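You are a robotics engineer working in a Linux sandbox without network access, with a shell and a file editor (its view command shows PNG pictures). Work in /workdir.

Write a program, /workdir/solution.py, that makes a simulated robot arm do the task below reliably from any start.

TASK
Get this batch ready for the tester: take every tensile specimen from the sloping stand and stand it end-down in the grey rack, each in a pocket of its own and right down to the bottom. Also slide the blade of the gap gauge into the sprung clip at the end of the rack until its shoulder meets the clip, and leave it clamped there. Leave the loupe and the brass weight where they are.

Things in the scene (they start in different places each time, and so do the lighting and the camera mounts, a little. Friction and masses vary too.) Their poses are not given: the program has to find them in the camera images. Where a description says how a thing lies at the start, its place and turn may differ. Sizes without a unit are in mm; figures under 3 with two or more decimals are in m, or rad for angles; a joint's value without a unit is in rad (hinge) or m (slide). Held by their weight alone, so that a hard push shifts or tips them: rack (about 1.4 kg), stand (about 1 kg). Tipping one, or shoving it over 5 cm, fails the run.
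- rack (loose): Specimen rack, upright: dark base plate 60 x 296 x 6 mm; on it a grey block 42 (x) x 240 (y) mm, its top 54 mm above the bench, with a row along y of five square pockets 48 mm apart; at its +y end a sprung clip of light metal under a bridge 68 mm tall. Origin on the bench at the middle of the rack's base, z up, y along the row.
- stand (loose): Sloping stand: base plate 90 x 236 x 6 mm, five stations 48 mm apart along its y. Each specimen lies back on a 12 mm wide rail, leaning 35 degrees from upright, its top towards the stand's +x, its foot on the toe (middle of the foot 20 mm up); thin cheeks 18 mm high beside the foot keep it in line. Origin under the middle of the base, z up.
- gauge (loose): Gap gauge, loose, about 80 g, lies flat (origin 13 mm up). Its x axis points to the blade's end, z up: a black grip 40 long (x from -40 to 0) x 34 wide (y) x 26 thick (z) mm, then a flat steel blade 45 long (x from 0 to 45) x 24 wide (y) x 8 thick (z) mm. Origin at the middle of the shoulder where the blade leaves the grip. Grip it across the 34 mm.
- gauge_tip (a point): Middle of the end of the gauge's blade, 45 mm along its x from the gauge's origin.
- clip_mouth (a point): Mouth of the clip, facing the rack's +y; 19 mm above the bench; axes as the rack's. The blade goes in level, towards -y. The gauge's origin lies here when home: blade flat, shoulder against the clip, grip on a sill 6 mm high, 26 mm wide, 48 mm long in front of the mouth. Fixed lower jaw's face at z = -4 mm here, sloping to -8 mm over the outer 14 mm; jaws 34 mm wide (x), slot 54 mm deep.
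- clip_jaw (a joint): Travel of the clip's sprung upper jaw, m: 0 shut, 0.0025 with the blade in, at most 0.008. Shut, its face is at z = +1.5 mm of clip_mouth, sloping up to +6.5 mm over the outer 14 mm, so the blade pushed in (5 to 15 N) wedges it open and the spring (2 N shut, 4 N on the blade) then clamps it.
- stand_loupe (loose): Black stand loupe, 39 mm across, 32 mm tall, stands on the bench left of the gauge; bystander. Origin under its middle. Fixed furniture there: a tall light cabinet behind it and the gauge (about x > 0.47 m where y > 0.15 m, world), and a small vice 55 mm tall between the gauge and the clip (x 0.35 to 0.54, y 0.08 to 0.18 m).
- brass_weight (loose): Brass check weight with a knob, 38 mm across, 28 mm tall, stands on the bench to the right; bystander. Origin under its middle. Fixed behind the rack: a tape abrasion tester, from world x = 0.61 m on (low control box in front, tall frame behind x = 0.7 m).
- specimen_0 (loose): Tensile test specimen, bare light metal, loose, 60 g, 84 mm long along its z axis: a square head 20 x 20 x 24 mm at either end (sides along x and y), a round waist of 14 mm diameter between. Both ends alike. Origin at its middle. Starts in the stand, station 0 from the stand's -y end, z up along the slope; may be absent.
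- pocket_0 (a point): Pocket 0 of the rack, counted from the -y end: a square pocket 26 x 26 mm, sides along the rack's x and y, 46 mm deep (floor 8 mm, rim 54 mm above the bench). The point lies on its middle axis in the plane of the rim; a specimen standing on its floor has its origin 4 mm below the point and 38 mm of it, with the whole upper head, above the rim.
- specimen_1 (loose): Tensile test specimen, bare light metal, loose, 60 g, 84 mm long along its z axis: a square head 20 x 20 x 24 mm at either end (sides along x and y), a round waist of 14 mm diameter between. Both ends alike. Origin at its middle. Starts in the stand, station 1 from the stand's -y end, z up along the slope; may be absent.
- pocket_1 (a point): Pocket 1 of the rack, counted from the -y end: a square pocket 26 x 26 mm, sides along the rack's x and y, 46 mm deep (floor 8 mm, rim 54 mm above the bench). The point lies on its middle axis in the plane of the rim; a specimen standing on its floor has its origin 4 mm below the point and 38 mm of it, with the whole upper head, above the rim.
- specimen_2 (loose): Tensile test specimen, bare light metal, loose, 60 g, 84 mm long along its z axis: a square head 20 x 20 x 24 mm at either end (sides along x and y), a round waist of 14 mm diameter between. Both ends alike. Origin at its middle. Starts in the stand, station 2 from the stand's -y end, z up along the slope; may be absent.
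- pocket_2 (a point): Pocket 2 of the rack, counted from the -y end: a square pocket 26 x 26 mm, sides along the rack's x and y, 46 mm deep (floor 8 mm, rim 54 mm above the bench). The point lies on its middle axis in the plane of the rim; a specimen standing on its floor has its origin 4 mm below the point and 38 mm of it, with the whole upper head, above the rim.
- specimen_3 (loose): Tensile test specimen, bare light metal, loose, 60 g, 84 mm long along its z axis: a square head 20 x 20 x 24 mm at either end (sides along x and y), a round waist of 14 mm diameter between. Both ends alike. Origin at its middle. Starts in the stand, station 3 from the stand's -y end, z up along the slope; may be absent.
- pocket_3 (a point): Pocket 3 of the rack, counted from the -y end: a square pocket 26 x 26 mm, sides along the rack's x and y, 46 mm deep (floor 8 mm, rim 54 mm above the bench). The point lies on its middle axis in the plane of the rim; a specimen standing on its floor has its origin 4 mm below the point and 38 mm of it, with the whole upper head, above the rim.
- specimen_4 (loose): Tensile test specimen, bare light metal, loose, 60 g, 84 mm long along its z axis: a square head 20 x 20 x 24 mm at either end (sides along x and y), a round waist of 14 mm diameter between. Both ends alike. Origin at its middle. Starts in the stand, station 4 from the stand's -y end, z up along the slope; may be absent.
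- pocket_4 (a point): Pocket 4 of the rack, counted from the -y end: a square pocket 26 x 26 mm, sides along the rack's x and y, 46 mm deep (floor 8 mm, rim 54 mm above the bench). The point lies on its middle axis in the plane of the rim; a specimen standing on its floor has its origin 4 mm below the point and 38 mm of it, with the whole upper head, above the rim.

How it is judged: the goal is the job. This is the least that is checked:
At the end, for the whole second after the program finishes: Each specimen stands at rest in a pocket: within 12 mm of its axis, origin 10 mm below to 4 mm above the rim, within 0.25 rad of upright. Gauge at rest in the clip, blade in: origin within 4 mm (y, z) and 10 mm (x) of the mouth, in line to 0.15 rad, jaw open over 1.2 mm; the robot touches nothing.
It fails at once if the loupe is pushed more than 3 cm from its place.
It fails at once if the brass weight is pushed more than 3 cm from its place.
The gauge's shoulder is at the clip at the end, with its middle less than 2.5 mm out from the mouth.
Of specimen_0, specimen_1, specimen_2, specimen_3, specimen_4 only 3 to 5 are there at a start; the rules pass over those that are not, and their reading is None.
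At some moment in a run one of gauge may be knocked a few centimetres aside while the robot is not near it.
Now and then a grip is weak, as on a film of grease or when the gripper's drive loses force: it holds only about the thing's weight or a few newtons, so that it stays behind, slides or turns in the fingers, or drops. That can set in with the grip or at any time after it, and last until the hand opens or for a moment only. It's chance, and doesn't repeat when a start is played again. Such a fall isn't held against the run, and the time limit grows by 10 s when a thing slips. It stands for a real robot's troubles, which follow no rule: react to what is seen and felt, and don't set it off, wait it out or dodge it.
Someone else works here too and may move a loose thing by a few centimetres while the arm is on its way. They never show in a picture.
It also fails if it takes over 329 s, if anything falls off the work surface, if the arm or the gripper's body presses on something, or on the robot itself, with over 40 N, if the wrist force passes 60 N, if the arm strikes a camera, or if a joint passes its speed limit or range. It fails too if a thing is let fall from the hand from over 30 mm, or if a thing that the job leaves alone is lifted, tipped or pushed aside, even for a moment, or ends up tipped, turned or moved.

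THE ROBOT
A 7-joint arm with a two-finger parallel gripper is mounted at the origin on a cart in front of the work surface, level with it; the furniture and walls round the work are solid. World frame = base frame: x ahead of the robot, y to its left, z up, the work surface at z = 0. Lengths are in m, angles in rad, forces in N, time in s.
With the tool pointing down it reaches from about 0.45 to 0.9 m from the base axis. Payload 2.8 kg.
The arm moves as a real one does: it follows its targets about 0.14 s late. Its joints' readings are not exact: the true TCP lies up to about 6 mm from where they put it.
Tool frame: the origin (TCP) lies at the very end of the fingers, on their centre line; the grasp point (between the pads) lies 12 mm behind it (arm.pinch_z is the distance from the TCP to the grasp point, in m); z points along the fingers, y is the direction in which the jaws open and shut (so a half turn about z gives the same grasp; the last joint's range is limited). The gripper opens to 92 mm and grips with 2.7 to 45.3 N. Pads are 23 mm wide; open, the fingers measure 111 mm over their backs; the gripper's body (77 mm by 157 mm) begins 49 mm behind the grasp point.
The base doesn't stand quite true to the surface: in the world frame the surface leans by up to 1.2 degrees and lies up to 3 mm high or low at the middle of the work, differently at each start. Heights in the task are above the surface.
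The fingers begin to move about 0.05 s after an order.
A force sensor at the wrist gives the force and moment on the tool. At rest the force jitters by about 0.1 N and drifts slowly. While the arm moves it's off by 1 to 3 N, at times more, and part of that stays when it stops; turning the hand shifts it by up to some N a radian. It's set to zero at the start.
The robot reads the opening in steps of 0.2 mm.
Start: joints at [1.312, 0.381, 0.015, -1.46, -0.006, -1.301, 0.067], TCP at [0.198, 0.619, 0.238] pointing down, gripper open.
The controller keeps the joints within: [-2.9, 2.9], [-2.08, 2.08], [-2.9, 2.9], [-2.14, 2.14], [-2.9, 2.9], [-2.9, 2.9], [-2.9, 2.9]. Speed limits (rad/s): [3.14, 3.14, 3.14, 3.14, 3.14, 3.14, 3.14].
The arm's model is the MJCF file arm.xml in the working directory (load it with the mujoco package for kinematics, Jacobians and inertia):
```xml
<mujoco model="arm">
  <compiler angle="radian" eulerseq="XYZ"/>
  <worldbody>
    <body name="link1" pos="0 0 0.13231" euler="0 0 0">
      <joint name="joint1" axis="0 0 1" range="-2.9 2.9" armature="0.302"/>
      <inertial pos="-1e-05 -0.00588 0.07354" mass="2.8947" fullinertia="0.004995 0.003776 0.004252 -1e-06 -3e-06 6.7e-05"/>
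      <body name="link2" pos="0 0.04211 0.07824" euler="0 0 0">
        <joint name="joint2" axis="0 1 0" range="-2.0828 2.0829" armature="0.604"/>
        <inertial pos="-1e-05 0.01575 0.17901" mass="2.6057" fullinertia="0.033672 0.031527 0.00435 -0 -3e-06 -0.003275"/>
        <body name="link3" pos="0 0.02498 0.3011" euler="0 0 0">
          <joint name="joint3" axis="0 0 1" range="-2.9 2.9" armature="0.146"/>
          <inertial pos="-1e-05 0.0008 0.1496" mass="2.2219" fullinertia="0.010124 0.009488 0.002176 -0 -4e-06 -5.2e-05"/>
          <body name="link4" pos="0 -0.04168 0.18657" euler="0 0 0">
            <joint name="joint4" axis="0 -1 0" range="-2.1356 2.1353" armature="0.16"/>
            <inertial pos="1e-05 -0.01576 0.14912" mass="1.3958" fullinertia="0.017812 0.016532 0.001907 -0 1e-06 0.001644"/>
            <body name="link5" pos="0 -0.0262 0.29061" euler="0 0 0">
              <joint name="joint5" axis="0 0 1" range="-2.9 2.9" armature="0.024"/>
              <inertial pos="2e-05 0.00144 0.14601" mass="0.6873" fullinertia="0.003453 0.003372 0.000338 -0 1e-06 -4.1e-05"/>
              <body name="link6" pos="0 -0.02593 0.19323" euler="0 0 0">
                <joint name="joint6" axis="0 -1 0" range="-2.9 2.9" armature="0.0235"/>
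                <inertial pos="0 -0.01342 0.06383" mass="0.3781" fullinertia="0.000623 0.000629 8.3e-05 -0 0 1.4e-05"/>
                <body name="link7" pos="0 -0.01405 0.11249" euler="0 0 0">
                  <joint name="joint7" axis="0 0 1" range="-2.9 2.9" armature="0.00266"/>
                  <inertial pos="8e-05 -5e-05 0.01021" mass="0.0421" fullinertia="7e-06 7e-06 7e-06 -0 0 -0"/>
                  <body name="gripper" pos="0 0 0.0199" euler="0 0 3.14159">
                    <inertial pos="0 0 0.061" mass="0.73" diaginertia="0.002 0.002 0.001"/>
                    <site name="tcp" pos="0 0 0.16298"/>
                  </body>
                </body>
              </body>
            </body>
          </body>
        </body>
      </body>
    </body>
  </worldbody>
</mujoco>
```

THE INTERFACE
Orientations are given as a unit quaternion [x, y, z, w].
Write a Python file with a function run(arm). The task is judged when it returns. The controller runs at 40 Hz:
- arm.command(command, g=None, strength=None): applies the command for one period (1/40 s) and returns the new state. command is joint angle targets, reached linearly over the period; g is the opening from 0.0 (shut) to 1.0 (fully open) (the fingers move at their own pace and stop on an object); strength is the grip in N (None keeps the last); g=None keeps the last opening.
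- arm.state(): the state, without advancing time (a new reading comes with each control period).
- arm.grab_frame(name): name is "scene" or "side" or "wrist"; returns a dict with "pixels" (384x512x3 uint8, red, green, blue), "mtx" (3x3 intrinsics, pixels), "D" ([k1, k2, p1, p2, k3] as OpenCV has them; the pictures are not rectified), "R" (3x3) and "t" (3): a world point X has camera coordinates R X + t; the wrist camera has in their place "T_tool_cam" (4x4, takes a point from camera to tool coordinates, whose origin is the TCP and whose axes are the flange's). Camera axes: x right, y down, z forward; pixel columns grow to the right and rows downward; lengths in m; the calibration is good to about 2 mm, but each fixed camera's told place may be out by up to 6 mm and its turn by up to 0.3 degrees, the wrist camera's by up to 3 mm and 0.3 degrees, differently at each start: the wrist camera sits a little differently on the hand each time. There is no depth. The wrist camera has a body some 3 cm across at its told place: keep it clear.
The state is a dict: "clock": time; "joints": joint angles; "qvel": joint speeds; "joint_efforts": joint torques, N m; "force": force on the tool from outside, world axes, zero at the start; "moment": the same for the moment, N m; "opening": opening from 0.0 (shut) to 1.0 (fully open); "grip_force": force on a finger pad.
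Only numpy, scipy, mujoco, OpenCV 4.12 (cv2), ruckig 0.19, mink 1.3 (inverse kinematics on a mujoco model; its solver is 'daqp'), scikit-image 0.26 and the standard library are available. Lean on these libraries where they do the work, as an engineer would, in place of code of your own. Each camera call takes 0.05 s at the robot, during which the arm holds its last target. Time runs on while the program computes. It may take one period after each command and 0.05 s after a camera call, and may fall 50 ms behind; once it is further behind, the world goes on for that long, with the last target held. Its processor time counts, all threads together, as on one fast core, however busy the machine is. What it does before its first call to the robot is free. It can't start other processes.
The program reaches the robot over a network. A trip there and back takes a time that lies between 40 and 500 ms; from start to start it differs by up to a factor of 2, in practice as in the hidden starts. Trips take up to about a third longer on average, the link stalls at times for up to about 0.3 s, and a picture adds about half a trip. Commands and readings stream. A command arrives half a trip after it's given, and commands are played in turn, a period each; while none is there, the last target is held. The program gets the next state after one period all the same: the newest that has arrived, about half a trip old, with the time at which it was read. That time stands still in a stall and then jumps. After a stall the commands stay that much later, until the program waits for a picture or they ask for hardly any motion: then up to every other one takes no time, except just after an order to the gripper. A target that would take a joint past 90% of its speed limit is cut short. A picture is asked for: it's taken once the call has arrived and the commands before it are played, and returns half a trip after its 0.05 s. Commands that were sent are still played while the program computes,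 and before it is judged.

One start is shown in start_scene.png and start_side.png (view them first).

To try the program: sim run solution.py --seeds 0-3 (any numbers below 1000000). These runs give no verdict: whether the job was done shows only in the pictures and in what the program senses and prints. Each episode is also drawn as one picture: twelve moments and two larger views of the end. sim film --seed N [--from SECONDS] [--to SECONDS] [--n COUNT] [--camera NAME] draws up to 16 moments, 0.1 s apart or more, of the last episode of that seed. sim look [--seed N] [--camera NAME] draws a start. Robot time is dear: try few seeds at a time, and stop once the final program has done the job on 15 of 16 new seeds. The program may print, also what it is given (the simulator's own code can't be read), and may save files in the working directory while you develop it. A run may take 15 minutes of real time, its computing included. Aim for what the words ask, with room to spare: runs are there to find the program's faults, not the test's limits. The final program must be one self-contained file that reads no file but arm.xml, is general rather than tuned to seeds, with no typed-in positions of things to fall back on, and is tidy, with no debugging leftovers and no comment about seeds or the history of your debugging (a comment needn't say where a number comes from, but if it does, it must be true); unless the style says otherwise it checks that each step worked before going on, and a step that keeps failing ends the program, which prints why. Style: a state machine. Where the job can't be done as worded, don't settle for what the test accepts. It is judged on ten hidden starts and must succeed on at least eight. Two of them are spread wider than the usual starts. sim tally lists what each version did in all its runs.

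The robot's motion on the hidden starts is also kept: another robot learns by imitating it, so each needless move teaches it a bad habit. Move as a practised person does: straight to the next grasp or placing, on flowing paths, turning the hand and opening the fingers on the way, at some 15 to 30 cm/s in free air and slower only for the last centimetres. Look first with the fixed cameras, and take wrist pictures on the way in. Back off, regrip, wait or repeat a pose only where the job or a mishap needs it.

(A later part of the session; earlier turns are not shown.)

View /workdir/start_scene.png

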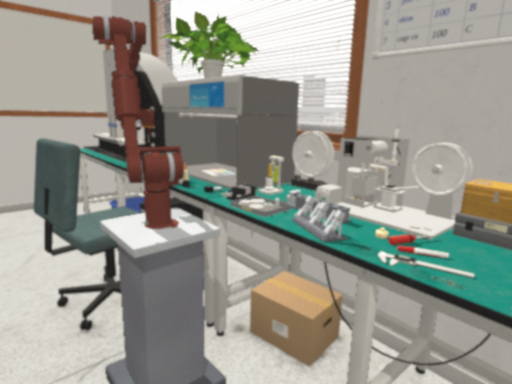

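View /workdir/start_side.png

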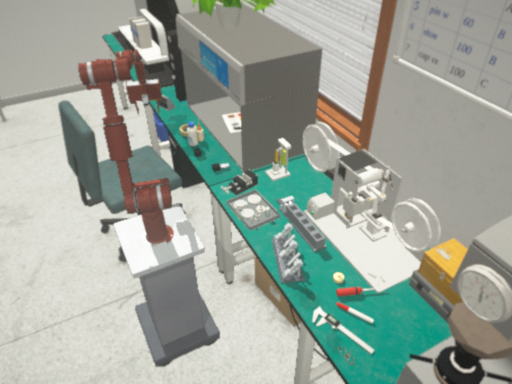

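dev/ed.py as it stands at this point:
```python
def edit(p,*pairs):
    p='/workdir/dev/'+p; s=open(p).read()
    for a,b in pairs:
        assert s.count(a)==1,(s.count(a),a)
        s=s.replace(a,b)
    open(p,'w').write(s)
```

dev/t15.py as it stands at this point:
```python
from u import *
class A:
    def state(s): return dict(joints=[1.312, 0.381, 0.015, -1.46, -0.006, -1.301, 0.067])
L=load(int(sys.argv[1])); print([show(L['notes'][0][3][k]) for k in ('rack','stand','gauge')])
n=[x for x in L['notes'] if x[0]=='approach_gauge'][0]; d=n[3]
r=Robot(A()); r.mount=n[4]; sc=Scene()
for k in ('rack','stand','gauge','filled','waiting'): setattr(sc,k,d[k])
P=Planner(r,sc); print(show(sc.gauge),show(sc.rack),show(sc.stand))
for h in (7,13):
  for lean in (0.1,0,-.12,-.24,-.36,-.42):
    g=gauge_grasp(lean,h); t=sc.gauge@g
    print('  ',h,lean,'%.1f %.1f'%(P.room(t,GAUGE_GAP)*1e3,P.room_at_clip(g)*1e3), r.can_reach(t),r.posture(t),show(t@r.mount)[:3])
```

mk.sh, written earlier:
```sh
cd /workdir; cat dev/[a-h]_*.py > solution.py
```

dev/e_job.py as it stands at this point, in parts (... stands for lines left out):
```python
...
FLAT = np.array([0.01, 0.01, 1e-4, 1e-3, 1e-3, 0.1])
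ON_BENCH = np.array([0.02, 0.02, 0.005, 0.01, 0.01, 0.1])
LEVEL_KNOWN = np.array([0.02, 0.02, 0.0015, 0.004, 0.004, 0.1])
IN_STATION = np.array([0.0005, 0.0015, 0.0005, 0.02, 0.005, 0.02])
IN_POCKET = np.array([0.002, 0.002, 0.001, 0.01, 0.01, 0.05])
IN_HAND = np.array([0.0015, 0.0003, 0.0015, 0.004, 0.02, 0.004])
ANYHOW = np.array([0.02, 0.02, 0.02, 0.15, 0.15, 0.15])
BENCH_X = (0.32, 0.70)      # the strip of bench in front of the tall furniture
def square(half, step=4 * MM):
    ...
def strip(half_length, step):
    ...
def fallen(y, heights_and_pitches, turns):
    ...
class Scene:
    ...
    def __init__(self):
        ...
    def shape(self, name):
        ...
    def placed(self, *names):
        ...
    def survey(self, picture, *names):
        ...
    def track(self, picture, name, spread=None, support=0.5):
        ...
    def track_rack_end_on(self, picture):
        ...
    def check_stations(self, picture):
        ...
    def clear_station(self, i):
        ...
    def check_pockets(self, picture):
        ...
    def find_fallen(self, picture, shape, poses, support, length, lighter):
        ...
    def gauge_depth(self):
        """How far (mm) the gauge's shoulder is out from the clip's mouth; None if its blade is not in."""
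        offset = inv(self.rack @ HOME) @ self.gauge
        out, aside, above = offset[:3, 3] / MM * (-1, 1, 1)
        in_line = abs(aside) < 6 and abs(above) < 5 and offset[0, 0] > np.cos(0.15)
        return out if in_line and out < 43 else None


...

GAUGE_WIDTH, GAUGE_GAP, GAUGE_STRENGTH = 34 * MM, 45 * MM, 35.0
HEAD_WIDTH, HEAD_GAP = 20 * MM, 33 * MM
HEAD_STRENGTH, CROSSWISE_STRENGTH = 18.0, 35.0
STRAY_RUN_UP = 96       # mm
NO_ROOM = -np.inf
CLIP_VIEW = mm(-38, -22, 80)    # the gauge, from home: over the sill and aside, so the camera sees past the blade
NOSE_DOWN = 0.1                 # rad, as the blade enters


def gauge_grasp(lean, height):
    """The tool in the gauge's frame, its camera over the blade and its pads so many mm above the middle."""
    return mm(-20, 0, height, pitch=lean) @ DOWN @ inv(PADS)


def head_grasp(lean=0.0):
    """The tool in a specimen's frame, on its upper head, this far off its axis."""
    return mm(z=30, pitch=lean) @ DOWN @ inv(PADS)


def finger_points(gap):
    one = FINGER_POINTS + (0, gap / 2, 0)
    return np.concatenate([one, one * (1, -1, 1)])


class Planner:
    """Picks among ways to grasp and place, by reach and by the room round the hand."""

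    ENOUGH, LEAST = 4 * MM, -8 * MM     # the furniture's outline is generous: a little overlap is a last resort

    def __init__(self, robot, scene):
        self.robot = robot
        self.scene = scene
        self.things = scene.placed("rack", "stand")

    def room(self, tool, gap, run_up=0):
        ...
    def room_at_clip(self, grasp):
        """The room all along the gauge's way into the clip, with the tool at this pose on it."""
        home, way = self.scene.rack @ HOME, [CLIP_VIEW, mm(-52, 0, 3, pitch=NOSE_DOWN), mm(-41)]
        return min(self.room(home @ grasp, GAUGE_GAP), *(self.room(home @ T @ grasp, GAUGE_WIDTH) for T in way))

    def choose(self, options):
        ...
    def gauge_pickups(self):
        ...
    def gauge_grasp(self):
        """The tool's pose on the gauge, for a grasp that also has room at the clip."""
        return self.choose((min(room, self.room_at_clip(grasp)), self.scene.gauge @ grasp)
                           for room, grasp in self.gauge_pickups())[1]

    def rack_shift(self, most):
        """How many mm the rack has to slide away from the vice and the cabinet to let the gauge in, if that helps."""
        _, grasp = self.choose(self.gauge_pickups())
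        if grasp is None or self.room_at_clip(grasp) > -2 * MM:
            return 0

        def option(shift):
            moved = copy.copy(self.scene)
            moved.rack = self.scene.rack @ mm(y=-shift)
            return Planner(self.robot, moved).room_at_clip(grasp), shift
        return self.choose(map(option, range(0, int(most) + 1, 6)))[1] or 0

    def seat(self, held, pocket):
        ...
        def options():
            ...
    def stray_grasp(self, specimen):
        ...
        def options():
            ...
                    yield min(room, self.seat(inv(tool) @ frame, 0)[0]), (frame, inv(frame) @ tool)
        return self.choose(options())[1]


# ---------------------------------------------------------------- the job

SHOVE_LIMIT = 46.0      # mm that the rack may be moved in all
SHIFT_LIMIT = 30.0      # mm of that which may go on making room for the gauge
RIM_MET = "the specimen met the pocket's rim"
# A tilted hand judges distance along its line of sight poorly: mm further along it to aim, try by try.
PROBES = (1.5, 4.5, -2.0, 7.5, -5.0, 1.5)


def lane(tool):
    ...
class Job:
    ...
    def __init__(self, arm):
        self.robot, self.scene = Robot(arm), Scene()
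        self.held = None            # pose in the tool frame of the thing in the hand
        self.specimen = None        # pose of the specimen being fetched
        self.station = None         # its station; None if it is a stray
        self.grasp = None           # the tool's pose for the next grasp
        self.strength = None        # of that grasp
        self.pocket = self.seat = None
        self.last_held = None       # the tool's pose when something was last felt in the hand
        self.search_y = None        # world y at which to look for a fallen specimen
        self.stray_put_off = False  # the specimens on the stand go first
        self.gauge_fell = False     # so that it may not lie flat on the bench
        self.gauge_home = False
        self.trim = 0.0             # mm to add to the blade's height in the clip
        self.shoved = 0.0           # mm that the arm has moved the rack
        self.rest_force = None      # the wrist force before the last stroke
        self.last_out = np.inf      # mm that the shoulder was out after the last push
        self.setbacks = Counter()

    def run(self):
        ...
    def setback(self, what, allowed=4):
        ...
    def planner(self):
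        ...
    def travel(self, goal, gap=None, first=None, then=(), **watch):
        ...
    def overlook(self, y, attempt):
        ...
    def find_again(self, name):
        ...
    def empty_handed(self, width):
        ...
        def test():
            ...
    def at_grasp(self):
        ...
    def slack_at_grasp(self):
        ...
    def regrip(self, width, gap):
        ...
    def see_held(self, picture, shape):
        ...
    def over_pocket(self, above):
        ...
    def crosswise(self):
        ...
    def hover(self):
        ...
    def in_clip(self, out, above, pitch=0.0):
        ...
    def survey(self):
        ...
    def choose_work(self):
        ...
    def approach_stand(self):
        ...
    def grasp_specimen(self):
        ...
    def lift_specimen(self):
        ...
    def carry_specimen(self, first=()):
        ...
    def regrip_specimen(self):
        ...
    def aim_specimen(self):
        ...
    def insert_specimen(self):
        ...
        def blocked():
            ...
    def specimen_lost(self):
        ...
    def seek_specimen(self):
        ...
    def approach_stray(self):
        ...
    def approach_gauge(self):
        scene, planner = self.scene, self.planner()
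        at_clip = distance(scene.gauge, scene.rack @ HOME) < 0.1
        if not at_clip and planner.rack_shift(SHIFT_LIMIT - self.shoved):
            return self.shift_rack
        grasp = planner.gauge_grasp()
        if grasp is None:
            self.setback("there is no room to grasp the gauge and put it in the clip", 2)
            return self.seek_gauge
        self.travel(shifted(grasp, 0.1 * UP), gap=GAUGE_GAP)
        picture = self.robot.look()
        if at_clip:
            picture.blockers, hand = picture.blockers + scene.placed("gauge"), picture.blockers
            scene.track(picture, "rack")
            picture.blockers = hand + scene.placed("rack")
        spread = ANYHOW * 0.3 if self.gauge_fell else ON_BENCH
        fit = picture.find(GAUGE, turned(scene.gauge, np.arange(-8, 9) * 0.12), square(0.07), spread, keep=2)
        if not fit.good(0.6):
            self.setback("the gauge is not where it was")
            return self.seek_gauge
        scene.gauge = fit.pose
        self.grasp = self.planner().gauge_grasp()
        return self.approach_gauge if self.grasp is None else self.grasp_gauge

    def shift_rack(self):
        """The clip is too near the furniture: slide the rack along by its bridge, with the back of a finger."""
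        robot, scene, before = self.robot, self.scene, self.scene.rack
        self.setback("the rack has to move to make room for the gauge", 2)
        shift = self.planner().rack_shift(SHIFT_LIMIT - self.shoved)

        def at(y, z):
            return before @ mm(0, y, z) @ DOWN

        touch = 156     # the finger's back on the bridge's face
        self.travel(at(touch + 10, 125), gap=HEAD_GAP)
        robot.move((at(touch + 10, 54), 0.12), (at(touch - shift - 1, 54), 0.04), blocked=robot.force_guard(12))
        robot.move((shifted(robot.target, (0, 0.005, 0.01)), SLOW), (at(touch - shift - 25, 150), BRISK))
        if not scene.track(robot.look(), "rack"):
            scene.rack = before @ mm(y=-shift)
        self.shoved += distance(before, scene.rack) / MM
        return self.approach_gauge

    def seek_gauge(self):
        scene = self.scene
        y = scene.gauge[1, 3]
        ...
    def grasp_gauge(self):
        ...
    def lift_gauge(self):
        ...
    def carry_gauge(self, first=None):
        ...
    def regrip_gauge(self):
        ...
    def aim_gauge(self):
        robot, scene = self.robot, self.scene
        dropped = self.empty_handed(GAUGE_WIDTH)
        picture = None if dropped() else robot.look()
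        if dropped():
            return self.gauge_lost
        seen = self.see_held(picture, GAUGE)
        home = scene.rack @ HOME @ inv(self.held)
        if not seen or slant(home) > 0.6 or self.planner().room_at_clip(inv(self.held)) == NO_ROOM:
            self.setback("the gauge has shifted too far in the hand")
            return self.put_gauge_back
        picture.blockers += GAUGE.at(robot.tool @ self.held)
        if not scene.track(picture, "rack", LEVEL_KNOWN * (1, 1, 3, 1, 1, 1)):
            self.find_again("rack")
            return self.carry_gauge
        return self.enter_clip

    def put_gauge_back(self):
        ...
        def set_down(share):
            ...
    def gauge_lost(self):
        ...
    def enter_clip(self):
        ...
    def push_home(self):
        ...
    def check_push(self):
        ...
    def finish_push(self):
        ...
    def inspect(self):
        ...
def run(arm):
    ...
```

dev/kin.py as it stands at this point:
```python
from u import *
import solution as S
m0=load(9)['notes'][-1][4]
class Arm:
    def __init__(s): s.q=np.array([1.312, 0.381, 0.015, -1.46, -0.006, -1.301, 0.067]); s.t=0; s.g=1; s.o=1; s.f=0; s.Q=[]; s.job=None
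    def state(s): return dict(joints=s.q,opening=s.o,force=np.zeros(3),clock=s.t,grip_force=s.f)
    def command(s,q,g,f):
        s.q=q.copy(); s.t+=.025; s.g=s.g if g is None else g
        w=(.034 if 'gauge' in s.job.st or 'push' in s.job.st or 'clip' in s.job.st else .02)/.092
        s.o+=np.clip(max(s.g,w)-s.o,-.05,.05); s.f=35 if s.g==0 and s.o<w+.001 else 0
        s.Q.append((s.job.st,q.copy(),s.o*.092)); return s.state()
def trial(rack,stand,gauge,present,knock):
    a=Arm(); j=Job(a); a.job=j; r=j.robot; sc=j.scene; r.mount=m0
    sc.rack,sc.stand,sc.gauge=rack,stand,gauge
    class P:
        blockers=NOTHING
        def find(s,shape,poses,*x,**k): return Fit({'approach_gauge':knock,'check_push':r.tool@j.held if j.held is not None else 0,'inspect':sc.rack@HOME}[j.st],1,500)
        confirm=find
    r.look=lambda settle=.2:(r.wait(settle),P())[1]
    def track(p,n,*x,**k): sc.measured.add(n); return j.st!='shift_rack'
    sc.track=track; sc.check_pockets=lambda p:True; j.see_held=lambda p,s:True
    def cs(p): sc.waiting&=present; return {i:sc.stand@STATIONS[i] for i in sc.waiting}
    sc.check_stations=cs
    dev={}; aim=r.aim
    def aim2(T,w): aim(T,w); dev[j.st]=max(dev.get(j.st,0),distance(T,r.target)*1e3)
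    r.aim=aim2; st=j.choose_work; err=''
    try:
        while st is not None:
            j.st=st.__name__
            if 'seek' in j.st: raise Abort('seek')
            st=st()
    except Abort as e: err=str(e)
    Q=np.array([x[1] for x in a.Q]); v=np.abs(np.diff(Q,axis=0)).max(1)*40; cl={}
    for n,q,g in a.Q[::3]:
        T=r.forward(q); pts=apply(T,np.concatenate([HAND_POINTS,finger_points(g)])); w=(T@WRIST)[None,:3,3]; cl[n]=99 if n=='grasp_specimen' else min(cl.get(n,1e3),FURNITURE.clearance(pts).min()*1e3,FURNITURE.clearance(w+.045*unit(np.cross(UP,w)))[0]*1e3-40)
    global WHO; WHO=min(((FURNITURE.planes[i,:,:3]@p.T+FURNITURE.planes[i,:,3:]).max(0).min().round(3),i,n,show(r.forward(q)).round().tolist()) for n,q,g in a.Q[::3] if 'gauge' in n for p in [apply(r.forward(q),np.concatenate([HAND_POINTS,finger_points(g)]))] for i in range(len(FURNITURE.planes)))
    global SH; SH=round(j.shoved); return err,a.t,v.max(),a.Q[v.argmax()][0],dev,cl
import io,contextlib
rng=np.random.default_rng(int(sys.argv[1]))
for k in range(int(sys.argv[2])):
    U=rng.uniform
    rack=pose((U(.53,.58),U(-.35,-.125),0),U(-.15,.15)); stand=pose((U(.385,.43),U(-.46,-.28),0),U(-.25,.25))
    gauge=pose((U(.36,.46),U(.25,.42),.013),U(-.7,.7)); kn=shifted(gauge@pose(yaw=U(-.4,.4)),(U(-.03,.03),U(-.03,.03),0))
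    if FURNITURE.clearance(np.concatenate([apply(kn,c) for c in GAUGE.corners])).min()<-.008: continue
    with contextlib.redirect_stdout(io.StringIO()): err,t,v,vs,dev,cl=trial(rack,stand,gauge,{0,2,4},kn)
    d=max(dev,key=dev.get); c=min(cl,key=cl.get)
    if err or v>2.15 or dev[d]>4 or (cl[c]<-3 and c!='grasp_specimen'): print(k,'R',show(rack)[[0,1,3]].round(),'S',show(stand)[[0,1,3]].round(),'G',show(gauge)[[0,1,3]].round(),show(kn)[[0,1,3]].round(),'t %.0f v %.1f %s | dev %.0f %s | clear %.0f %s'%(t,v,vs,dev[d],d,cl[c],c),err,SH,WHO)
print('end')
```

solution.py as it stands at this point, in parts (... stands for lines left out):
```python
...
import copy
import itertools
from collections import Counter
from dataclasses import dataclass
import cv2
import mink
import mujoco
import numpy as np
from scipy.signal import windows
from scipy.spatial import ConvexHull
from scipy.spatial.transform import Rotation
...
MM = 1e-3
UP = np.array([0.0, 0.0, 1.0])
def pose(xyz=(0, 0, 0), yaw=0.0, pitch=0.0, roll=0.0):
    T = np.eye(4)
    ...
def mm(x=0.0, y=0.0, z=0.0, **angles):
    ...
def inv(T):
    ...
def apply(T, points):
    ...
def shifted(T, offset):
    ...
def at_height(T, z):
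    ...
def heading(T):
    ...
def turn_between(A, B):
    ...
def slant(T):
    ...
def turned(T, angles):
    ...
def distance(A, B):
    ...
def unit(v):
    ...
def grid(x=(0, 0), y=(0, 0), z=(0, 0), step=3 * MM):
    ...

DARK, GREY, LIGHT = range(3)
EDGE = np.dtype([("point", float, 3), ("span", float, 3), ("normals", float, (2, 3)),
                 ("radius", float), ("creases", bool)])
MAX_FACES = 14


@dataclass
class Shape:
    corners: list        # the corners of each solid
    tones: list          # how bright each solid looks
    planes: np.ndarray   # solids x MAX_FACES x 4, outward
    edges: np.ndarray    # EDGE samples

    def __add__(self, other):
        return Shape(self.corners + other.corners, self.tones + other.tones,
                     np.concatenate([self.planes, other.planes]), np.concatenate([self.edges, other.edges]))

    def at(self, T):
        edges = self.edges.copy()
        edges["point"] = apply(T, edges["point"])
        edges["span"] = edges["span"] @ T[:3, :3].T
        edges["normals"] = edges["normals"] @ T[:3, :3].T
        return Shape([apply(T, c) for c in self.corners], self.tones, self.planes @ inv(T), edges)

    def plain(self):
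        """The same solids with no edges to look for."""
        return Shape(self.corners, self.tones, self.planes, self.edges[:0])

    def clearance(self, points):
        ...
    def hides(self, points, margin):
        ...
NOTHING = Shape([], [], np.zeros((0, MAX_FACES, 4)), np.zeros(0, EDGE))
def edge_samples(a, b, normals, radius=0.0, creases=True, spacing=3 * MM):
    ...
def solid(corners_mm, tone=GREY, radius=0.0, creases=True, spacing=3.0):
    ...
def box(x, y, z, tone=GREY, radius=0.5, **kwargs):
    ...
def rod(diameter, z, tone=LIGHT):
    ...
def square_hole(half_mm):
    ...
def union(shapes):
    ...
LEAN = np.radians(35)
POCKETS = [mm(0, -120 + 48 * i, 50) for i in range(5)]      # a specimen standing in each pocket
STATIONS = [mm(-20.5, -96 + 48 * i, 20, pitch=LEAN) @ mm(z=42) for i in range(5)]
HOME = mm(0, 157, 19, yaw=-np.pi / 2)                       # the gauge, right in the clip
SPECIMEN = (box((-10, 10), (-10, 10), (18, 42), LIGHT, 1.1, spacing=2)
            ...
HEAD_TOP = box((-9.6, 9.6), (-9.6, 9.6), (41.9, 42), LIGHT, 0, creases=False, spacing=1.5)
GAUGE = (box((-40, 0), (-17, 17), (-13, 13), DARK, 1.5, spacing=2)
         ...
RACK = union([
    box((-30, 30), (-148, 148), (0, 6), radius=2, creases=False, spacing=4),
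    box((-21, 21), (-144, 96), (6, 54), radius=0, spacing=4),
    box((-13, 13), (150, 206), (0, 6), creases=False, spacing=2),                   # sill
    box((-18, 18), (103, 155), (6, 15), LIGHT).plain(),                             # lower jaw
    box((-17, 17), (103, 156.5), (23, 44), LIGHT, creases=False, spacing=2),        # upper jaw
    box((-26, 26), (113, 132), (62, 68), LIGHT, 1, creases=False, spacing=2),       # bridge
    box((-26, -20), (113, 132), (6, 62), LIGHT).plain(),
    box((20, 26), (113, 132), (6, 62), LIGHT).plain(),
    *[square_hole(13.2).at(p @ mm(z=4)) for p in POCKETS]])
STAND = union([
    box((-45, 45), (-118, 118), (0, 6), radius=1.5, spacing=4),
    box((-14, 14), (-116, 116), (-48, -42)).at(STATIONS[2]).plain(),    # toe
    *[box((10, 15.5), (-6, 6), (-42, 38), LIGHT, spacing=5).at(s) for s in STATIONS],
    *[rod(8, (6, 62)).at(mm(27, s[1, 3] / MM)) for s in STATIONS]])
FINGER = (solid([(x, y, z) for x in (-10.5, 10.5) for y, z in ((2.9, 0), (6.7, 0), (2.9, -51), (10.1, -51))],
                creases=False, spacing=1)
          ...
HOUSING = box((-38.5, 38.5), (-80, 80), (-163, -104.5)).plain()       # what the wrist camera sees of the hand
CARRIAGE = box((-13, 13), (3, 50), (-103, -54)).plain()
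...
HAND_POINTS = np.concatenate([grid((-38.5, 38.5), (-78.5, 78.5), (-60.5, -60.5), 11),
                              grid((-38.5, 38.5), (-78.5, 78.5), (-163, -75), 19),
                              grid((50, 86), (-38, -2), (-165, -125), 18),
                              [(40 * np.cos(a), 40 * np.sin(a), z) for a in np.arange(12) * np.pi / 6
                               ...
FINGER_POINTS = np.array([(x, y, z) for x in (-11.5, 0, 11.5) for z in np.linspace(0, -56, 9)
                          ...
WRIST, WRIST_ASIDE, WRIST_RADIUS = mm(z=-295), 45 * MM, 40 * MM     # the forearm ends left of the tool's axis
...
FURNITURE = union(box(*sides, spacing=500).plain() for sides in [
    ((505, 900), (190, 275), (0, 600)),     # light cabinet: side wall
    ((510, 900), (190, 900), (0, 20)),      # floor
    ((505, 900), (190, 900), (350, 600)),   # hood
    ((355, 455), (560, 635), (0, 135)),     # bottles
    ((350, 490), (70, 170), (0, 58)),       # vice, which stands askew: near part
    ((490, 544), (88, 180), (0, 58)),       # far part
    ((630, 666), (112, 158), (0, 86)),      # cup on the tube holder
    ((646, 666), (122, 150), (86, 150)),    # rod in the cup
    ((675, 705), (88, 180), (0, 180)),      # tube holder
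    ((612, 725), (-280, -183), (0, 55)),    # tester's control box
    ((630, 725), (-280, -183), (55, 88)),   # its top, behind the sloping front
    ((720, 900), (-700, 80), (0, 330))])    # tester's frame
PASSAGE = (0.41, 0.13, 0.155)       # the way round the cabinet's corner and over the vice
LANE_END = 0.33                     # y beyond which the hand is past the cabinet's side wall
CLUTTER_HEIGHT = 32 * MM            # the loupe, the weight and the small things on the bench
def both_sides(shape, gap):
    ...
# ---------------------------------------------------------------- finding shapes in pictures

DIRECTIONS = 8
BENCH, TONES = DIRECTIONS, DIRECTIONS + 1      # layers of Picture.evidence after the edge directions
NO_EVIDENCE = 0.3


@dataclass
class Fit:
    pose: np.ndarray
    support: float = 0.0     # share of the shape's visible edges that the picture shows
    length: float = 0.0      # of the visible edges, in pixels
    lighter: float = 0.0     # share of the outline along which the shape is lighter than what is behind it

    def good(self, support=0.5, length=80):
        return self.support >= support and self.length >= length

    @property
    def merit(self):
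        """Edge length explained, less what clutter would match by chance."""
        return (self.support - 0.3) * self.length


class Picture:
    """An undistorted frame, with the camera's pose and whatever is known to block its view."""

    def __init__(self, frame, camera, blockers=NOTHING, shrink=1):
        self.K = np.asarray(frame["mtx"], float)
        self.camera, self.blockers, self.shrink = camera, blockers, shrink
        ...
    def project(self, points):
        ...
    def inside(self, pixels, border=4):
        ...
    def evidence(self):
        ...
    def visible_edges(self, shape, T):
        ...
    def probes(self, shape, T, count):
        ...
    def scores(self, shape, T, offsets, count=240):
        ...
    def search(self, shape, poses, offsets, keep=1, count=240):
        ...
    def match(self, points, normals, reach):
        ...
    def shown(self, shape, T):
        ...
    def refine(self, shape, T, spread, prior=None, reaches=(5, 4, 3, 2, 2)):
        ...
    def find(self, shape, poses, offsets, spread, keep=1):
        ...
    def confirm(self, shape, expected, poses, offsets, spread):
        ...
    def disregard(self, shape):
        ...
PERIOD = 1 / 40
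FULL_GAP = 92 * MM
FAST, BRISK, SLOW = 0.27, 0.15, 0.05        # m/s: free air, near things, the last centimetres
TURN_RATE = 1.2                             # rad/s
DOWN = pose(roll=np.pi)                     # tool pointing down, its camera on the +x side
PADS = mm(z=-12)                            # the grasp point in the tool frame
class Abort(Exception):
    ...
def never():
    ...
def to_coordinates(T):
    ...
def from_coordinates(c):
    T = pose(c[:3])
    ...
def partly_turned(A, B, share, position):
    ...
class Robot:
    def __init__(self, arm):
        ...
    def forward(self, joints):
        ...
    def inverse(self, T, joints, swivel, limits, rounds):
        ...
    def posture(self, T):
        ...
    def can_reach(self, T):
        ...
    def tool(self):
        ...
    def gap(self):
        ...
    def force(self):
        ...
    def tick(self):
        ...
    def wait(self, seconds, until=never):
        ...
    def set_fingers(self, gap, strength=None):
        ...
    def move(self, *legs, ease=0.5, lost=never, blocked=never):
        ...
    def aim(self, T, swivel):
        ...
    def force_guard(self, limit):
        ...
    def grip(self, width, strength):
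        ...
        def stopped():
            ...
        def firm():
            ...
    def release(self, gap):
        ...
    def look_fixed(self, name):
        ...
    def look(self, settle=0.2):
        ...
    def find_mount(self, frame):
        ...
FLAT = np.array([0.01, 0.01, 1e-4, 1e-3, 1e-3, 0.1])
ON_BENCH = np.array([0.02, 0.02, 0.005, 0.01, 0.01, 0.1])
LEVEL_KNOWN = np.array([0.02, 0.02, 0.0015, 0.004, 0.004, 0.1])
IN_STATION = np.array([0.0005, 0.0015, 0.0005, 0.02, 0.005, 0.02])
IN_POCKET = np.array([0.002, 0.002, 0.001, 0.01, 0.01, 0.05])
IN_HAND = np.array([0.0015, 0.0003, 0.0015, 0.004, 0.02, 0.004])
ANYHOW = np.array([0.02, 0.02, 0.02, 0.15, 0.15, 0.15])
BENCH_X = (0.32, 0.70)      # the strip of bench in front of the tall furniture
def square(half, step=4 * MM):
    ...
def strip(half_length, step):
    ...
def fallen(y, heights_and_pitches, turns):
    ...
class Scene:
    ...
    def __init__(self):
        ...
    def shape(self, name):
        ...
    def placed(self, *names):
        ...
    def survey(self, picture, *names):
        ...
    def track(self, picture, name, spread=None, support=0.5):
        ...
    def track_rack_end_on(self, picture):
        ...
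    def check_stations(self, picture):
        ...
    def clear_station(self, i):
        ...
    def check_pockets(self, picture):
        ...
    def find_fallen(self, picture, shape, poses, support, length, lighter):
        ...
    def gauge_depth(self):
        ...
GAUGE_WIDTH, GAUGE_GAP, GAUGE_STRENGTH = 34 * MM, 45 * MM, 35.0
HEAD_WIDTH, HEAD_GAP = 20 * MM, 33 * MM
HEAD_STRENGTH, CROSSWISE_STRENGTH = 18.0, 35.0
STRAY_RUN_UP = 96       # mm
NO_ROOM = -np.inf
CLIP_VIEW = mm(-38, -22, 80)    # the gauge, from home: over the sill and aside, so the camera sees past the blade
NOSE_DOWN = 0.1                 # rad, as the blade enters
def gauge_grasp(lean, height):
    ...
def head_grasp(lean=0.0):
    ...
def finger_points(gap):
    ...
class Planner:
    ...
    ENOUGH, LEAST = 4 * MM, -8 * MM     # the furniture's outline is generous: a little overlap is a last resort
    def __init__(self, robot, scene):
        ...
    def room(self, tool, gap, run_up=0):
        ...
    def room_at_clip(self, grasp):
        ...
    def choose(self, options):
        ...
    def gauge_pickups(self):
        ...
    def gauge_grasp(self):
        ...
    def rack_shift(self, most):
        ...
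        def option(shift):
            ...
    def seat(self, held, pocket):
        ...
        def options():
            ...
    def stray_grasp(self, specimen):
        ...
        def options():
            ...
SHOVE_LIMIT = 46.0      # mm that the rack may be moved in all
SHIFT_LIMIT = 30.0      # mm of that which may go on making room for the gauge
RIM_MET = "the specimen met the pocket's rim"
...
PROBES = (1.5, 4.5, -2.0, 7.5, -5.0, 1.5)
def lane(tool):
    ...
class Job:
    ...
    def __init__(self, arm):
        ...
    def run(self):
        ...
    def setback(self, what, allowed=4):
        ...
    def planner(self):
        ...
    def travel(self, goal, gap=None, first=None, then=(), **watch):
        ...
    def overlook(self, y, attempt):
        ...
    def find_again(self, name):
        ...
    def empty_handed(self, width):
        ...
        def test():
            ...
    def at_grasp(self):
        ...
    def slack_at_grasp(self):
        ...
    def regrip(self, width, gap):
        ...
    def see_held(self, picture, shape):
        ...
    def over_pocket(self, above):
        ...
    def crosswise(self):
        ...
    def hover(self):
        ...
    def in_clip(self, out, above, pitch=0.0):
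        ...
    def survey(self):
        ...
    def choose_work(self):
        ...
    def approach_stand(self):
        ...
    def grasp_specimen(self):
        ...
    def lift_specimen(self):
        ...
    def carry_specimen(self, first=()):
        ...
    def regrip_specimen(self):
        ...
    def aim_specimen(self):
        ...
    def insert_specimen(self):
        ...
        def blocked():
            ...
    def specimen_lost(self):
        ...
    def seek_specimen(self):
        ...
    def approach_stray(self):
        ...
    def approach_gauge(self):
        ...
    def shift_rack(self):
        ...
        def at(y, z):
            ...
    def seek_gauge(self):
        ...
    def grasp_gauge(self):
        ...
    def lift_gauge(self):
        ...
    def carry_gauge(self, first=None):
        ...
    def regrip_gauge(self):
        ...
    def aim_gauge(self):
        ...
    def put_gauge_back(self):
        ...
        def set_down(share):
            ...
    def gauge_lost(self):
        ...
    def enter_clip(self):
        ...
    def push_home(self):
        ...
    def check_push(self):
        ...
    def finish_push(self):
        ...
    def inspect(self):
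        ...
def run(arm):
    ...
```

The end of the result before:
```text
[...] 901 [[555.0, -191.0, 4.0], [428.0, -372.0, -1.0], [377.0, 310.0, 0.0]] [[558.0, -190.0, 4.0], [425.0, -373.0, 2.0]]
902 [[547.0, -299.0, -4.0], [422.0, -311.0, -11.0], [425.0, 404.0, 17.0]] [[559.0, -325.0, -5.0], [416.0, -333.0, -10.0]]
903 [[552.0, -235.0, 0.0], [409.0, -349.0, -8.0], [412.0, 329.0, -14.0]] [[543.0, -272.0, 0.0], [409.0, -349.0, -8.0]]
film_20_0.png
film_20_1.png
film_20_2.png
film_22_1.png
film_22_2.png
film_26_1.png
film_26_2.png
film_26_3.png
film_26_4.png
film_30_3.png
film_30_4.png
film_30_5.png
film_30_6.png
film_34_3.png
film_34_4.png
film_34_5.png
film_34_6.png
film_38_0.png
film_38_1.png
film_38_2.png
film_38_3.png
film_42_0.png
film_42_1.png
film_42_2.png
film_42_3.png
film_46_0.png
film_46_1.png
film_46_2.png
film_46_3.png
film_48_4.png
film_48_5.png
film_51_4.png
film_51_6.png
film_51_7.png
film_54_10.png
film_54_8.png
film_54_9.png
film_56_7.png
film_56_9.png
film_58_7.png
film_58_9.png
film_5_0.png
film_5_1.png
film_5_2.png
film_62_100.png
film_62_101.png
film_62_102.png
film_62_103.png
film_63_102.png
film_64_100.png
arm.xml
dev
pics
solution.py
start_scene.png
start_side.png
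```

```bash
cd /workdir && python - <<'E'
import sys; sys.path.insert(0,'dev')
from ed import edit
edit('e_job.py',
('abs(aside) < 6 and','abs(aside) < 8 and'),
('''NOSE_DOWN = 0.1                 # rad, as the blade enters
''','''NOSE_DOWN = 0.1                 # rad, as the blade enters
STAND_DOUBT = 9 * MM            # extra room to leave at the clip: the stand is measured from another posture
'''),
('''def finger_points(gap):''','''@dataclass
class Nudge:
    """A push on the rack's bridge with one finger, in the rack's frame."""
    start: np.ndarray       # the tool as the finger touches
    stroke: np.ndarray
    outcome: np.ndarray     # the rack afterwards


def nudges(length):
    """Slide the rack away from the vice and the cabinet, or swing its clip away from the stand, by so many mm."""
    far_end = mm(y=-148)
    return (Nudge(mm(0, 156, 54) @ DOWN, np.array([0, -length, 0]) * MM, mm(y=-length)),
            Nudge(mm(-36.5, 142, 44) @ DOWN, np.array([length, 0, 0]) * MM,
                  far_end @ pose(yaw=-length / 270) @ inv(far_end)))


def finger_points(gap):'''),
('''        home, way = self.scene.rack @ HOME, [CLIP_VIEW, mm(-52, 0, 3, pitch=NOSE_DOWN), mm(-41)]
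        return min(self.room(home @ grasp, GAUGE_GAP), *(self.room(home @ T @ grasp, GAUGE_WIDTH) for T in way))
''','''        *way, home = (self.scene.rack @ HOME @ T @ grasp
                      for T in (CLIP_VIEW, mm(-52, 0, 3, pitch=NOSE_DOWN), mm(-41), mm(-20), mm()))
        hand = np.concatenate([apply(tool, HAND_POINTS) for tool in (*way, home)])
        by_stand = self.scene.placed("stand").clearance(hand).min() - STAND_DOUBT
        return min(by_stand, self.room(home, GAUGE_GAP), *(self.room(tool, GAUGE_WIDTH) for tool in way))
'''),
('''        """The tool's pose on the gauge, for a grasp that also has room at the clip."""
        return self.choose((min(room, self.room_at_clip(grasp)), self.scene.gauge @ grasp)
                           for room, grasp in self.gauge_pickups())[1]

    def rack_shift(self, most):
        """How many mm the rack has to slide away from the vice and the cabinet to let the gauge in, if that helps."""
        _, grasp = self.choose(self.gauge_pickups())
        if grasp is None or self.room_at_clip(grasp) > -2 * MM:
            return 0

        def option(shift):
            moved = copy.copy(self.scene)
            moved.rack = self.scene.rack @ mm(y=-shift)
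            return Planner(self.robot, moved).room_at_clip(grasp), shift
        return self.choose(map(option, range(0, int(most) + 1, 6)))[1] or 0
''','''        """(room, the tool's pose on the gauge), for a grasp that also has room at the clip."""
        return self.choose((min(room, self.room_at_clip(grasp)), self.scene.gauge @ grasp)
                           for room, grasp in self.gauge_pickups())

    def rack_nudge(self, most):
        """The least nudge, of at most so many mm, that makes room for the hand at the clip; None if none helps."""
        _, grasp = self.choose(self.gauge_pickups())
        room_now = np.inf if grasp is None else self.room_at_clip(grasp)
        if room_now > self.TIGHT:
            return None

        def option(nudge):
            moved = copy.copy(self.scene)
            moved.rack = self.scene.rack @ nudge.outcome
            return Planner(self.robot, moved).room_at_clip(grasp), nudge
        room, nudge = self.choose(option(nudge) for length in range(6, int(most) + 1, 6) for nudge in nudges(length))
        return nudge if room > room_now + 2 * MM else None
'''),
('''    ENOUGH, LEAST = 4 * MM, -8 * MM     # the furniture's outline is generous: a little overlap is a last resort
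''','''    # The furniture's outline is generous, so a little overlap with it is a last resort.
    ENOUGH, TIGHT, LEAST = 4 * MM, -2 * MM, -8 * MM
'''),
('''SHIFT_LIMIT = 30.0 ''','''NUDGE_LIMIT = 30.0 '''),
('''        self.pocket = self.seat = None
''','''        self.pocket = self.seat = None
        self.nudge = None           # the next push on the rack
'''),
('''        if not at_clip and planner.rack_shift(SHIFT_LIMIT - self.shoved):
            return self.shift_rack
        grasp = planner.gauge_grasp()
        if grasp is None:
''','''        room, grasp = planner.gauge_grasp()
        self.nudge = None if at_clip or room > 0 else planner.rack_nudge(NUDGE_LIMIT - self.shoved)
        if self.nudge:
            return self.nudge_rack
        if grasp is None:
'''),
('''        self.grasp = self.planner().gauge_grasp()
''','''        _, self.grasp = self.planner().gauge_grasp()
'''),
('''    def shift_rack(self):
        """The clip is too near the furniture: slide the rack along by its bridge, with the back of a finger."""
        robot, scene, before = self.robot, self.scene, self.scene.rack
        self.setback("the rack has to move to make room for the gauge", 2)
        shift = self.planner().rack_shift(SHIFT_LIMIT - self.shoved)

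        def at(y, z):
            return before @ mm(0, y, z) @ DOWN

        touch = 156     # the finger's back on the bridge's face
        self.travel(at(touch + 10, 125), gap=HEAD_GAP)
        robot.move((at(touch + 10, 54), 0.12), (at(touch - shift - 1, 54), 0.04), blocked=robot.force_guard(12))
        robot.move((shifted(robot.target, (0, 0.005, 0.01)), SLOW), (at(touch - shift - 25, 150), BRISK))
        if not scene.track(robot.look(), "rack"):
            scene.rack = before @ mm(y=-shift)
''','''    def nudge_rack(self):
        """The hand would not fit at the clip: move the rack a little first."""
        robot, scene, before = self.robot, self.scene, self.scene.rack
        self.setback("the rack has to move to make room for the gauge", 2)
        touch, stroke = before @ self.nudge.start, before[:3, :3] @ self.nudge.stroke
        ready = shifted(touch, -10 * MM * unit(stroke))
        self.travel(shifted(ready, 0.075 * UP), gap=HEAD_GAP)
        robot.move((ready, 0.12), (shifted(touch, stroke + MM * unit(stroke)), 0.04), blocked=robot.force_guard(9))
        scene.rack = before @ self.nudge.outcome
        robot.move((shifted(robot.target, 0.01 * UP - 5 * MM * unit(stroke)), SLOW),
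                   (shifted(robot.target, 0.04 * UP - 5 * MM * unit(stroke)), BRISK),
                   (scene.rack @ mm(0, 130, 150) @ DOWN, BRISK))
        if not scene.track(robot.look(), "rack"):
            self.find_again("rack")
'''),
('''        seen = self.see_held(picture, GAUGE)
        home = scene.rack @ HOME @ inv(self.held)
        if not seen or slant(home) > 0.6 or self.planner().room_at_clip(inv(self.held)) == NO_ROOM:
            self.setback("the gauge has shifted too far in the hand")
            return self.put_gauge_back
        picture.blockers += GAUGE.at(robot.tool @ self.held)
        if not scene.track(picture, "rack", LEVEL_KNOWN * (1, 1, 3, 1, 1, 1)):
            self.find_again("rack")
            return self.carry_gauge
        return self.enter_clip
''','''        if not self.see_held(picture, GAUGE) or slant(scene.rack @ HOME @ inv(self.held)) > 0.6:
            self.setback("the gauge has shifted too far in the hand")
            return self.put_gauge_back
        picture.blockers += GAUGE.at(robot.tool @ self.held)
        if not scene.track(picture, "rack", LEVEL_KNOWN * (1, 1, 3, 1, 1, 1)):
            self.find_again("rack")
            return self.carry_gauge
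        if self.planner().room_at_clip(inv(self.held)) == NO_ROOM:
            self.setback("with this grasp there is no room at the clip", 3)
            return self.put_gauge_back
        return self.enter_clip
'''))
E
sh dev/mk.sh
sed -i "s/return j.st!='shift_rack'/return True/; s/rack=pose((U(.53,.58),U(-.35,-.125),0),U(-.15,.15)); stand=pose((U(.385,.43),U(-.46,-.28),0),U(-.25,.25))/rack=pose((U(.52,.58),U(-.37,-.125),0),U(-.15,.15)); stand=pose((U(.385,min(.44,rack[0,3]-.112)),U(-.46,-.27),0),U(-.25,.25))/; s/if err or v>2.15/if err or SH or v>2.15/" dev/kin.py
python dev/t15.py 300 | tail -12 | cut -c1-40
for s in 1 2 3 4; do python dev/kin.py $s 40 > /tmp/k$s.txt 2>&1 & done; wait; cut -c1-230 /tmp/k[1-4].txt
```

```text
   7 0.1 18.0 -inf True [ 0.85  0.36 -0.
   7 0 19.1 -inf True [ 1.15  0.41 -0.46
   7 -0.12 20.5 -inf True [ 1.49  0.55 -
   7 -0.24 22.0 -8.0 True [ 1.75  0.81 -
   7 -0.36 -inf -7.3 False [ 1.89  1.37 
   7 -0.42 -inf -7.3 False [ 1.86  1.89 
   13 0.1 18.0 -inf True [ 0.83  0.35 -0
   13 0 19.1 -inf True [ 1.14  0.4  -0.4
   13 -0.12 20.8 -6.3 True [ 1.49  0.53 
   13 -0.24 24.3 -6.1 True [ 1.76  0.79 
   13 -0.36 -inf -2.4 False [ 1.89  1.37
   13 -0.42 -inf -2.4 False [ 1.91  1.56
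5 R [ 536. -368.    3.] S [ 413. -301.   -6.] G [382. 359.  24.] [361. 358.  46.] t 40 v 2.1 grasp_gauge | dev 0 grasp_gauge | clear 1 push_home  10 (np.float64(0.017), 0, 'approach_gauge', [416.0, 115.0, 154.0, 14.0, -0.0, -180.0
14 R [ 532. -128.    4.] S [ 398. -338.   -3.] G [398. 336. -39.] [426. 323. -39.] t 40 v 1.3 inspect | dev 0 lift_gauge | clear -4 lift_gauge  30 (np.float64(-0.004), 0, 'lift_gauge', [410.0, 310.0, 118.0, -43.0, 5.0, 180.0])
Traceback (most recent call last):
  File "/workdir/dev/kin.py", line 45, in <module>
    with contextlib.redirect_stdout(io.StringIO()): err,t,v,vs,dev,cl=trial(rack,stand,gauge,{0,2,4},kn)
                                                                      ~~~~~^^^^^^^^^^^^^^^^^^^^^^^^^^^^^
  File "/workdir/dev/kin.py", line 36, in trial
    global WHO; WHO=min(((FURNITURE.planes[i,:,:3]@p.T+FURNITURE.planes[i,:,3:]).max(0).min().round(3),i,n,show(r.forward(q)).round().tolist()) for n,q,g in a.Q[::3] if 'gauge' in n for p in [apply(r.forward(q),np.concatenate([HAN
                    ~~~^^^^^^^^^^^^^^^^^^^^^^^^^^^^^^^^^^^^^^^^^^^^^^^^^^^^^^^^^^^^^^^^^^^^^^^^^^^^^^^^^^^^^^^^^^^^^^^^^^^^^^^^^^^^^^^^^^^^^^^^^^^^^^^^^^^^^^^^^^^^^^^^^^^^^^^^^^^^^^^^^^^^^^^^^^^^^^^^^^^^^^^^^^^^^^^^^^^^^^^^^^^^^^^
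ValueError: min() iterable argument is empty
2 R [ 539. -144.   -1.] S [ 414. -440.  -11.] G [380. 400.  14.] [389. 395.  30.] t 43 v 1.4 inspect | dev 0 lift_gauge | clear 8 enter_clip  18 (np.float64(0.011), 0, 'approach_gauge', [414.0, 133.0, 153.0, 5.0, -0.0, 180.0])
8 R [ 551. -368.   -6.] S [ 396. -376.   -6.] G [421. 299.  33.] [395. 281.  54.] t 36 v 1.5 inspect | dev 0 grasp_gauge | clear -7 push_home  0 (np.float64(0.013), 4, 'grasp_gauge', [384.0, 266.0, 14.0, 54.0, -7.0, 180.0])
18 R [ 574. -136.   -6.] S [ 393. -378.    3.] G [459. 414.  39.] [465. 410.  27.] t 42 v 1.4 inspect | dev 0 lift_gauge | clear 1 enter_clip  30 (np.float64(0.001), 0, 'lift_gauge', [410.0, 211.0, 139.0, -29.0, -0.0, 180.0])
19 R [ 534. -354.   -6.] S [ 398. -443.  -10.] G [364. 356.  -1.] [366. 351. -12.] t 36 v 2.2 approach_gauge | dev 8 approach_gauge | clear 0 inspect  0 (np.float64(0.015), 0, 'approach_gauge', [407.0, 141.0, 152.0, -2.0, -2.0, -1
20 R [ 560. -141.   -3.] S [ 420. -418.   13.] G [422. 277. -19.] [403. 265. -35.] t 41 v 1.4 inspect | dev 0 lift_gauge | clear 2 approach_stand  18 (np.float64(0.005), 0, 'approach_gauge', [407.0, 201.0, 133.0, -15.0, -0.0, 180.
32 R [ 521. -148.   -5.] S [ 389. -349.   -9.] G [415. 411.  29.] [440. 405.  18.] t 40 v 1.4 inspect | dev 0 lift_gauge | clear 1 lift_gauge  12 (np.float64(0.001), 0, 'lift_gauge', [410.0, 223.0, 136.0, -30.0, -0.0, 180.0])
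end
5 R [ 531. -187.    4.] S [ 404. -285.   -8.] G [445. 279.  37.] [452. 307.  43.] t 35 v 1.6 inspect | dev 0 lift_gauge | clear -4 lift_gauge  0 (np.float64(-0.004), 0, 'grasp_gauge', [438.0, 295.0, 12.0, 43.0, -14.0, -180.0])
11 R [ 555. -344.   -1.] S [ 406. -326.  -12.] G [377. 337.  -8.] [367. 319.  -0.] t 36 v 2.2 approach_gauge | dev 5 approach_gauge | clear -0 push_home  0 (np.float64(0.016), 0, 'approach_gauge', [405.0, 150.0, 151.0, -6.0, -3.0,
13 R [ 580. -335.    1.] S [ 433. -450.    3.] G [377. 381.  35.] [348. 354.  37.] t 36 v 2.2 lift_gauge | dev 0 lift_gauge | clear 1 check_push  0 (np.float64(0.018), 0, 'lift_gauge', [399.0, 162.0, 149.0, -12.0, -1.0, -178.0])
27 R [ 568. -332.   -2.] S [ 419. -455.   10.] G [402. 292. -22.] [374. 277. -15.] t 36 v 2.2 lift_gauge | dev 2 lift_gauge | clear 2 approach_stand  0 (np.float64(0.018), 0, 'lift_gauge', [408.0, 138.0, 151.0, -42.0, -1.0, -180.0
30 R [ 578. -135.   -1.] S [ 411. -408.    3.] G [381. 341.  32.] [400. 322.  33.] t 42 v 1.4 inspect | dev 0 lift_gauge | clear 5 enter_clip  18 (np.float64(0.009), 0, 'lift_gauge', [446.0, 114.0, 140.0, -66.0, -0.0, -180.0])
37 R [ 555. -149.    8.] S [ 388. -388.  -13.] G [397. 387.  14.] [373. 405.  17.] t 41 v 1.4 inspect | dev 0 lift_gauge | clear 7 enter_clip  12 (np.float64(0.013), 0, 'approach_gauge', [414.0, 134.0, 153.0, 10.0, -0.0, 180.0])
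end
5 R [ 550. -136.    7.] S [ 406. -402.    9.] G [371. 317.  30.] [355. 291.  49.] t 42 v 1.4 inspect | dev 0 lift_gauge | clear 5 enter_clip  24 (np.float64(0.017), 0, 'approach_gauge', [418.0, 124.0, 153.0, 18.0, -0.0, 180.0])
12 R [ 570. -128.    4.] S [ 431. -386.    7.] G [398. 408.  22.] [416. 382.  16.] t 42 v 1.4 inspect | dev 0 lift_gauge | clear 2 approach_stand  30 (np.float64(0.007), 0, 'lift_gauge', [404.0, 244.0, 136.0, -26.0, -0.0, 180.0])
15 R [ 576. -365.    8.] S [ 394. -300.   -6.] G [399. 273. -37.] [414. 250. -26.] t 37 v 2.2 approach_gauge | dev 0 approach_gauge | clear 1 check_push  0 (np.float64(0.016), 0, 'lift_gauge', [410.0, 139.0, 151.0, -41.0, -2.0, -1
18 R [ 528. -173.   -4.] S [ 400. -309.   -4.] G [449. 337.  36.] [478. 350.  48.] t 35 v 1.5 inspect | dev 0 lift_gauge | clear -5 lift_gauge  0 (np.float64(-0.005), 0, 'grasp_gauge', [465.0, 335.0, 8.0, 48.0, -3.0, -180.0])
20 R [ 535. -143.   -3.] S [ 386. -429.    9.] G [377. 293.  40.] [386. 295.  36.] t 42 v 1.4 inspect | dev 0 lift_gauge | clear 7 enter_clip  18 (np.float64(0.012), 0, 'approach_gauge', [423.0, 116.0, 154.0, 17.0, -0.0, 180.0])
22 R [ 565. -143.   -2.] S [ 408. -433.   11.] G [450. 412.  19.] [454. 433.  36.] t 38 v 1.3 inspect | dev 0 lift_gauge | clear -5 lift_gauge  0 (np.float64(-0.005), 0, 'lift_gauge', [410.0, 222.0, 137.0, -22.0, 1.0, 178.0])
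24 R [ 564. -143.    5.] S [ 433. -353.    7.] G [456. 325.  16.] [440. 299.  37.] t 40 v 1.5 inspect | dev 0 lift_gauge | clear 2 approach_stand  12 (np.float64(0.004), 0, 'lift_gauge', [410.0, 188.0, 140.0, -16.0, -1.0, -179.0])
26 R [ 576. -369.    3.] S [ 393. -363.   10.] G [396. 372. -17.] [410. 375. -13.] t 36 v 1.8 inspect | dev 0 approach_gauge | clear -3 inspect  0 (np.float64(0.015), 0, 'approach_gauge', [406.0, 166.0, 149.0, -12.0, -4.0, 180.0])
32 R [ 550. -355.    0.] S [ 392. -452.   12.] G [386. 262. -39.] [407. 277. -22.] t 36 v 2.2 approach_gauge | dev 3 approach_gauge | clear 3 check_push  0 (np.float64(0.017), 0, 'lift_gauge', [409.0, 146.0, 150.0, -44.0, -3.0, -1
34 R [ 542. -143.    8.] S [ 388. -349.   -9.] G [425. 416. -29.] [416. 428. -34.] t 41 v 1.4 inspect | dev 0 lift_specimen | clear 3 approach_gauge  30 (np.float64(0.003), 0, 'approach_gauge', [409.0, 229.0, 139.0, -13.0, -0.0, 1
35 R [ 569. -359.   -5.] S [ 405. -277.    8.] G [423. 414.  -8.] [408. 400.   5.] t 37 v 1.7 inspect | dev 0 lift_gauge | clear -4 check_push  0 (np.float64(0.012), 0, 'approach_gauge', [410.0, 169.0, 149.0, -7.0, -3.0, 180.0])
38 R [ 526. -151.    7.] S [ 395. -459.   -1.] G [428. 284. -25.] [451. 290. -32.] t 42 v 1.6 inspect | dev 0 lift_gauge | clear 1 approach_gauge  24 (np.float64(0.001), 0, 'approach_gauge', [410.0, 245.0, 122.0, -21.0, -0.0, 180.
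end
```

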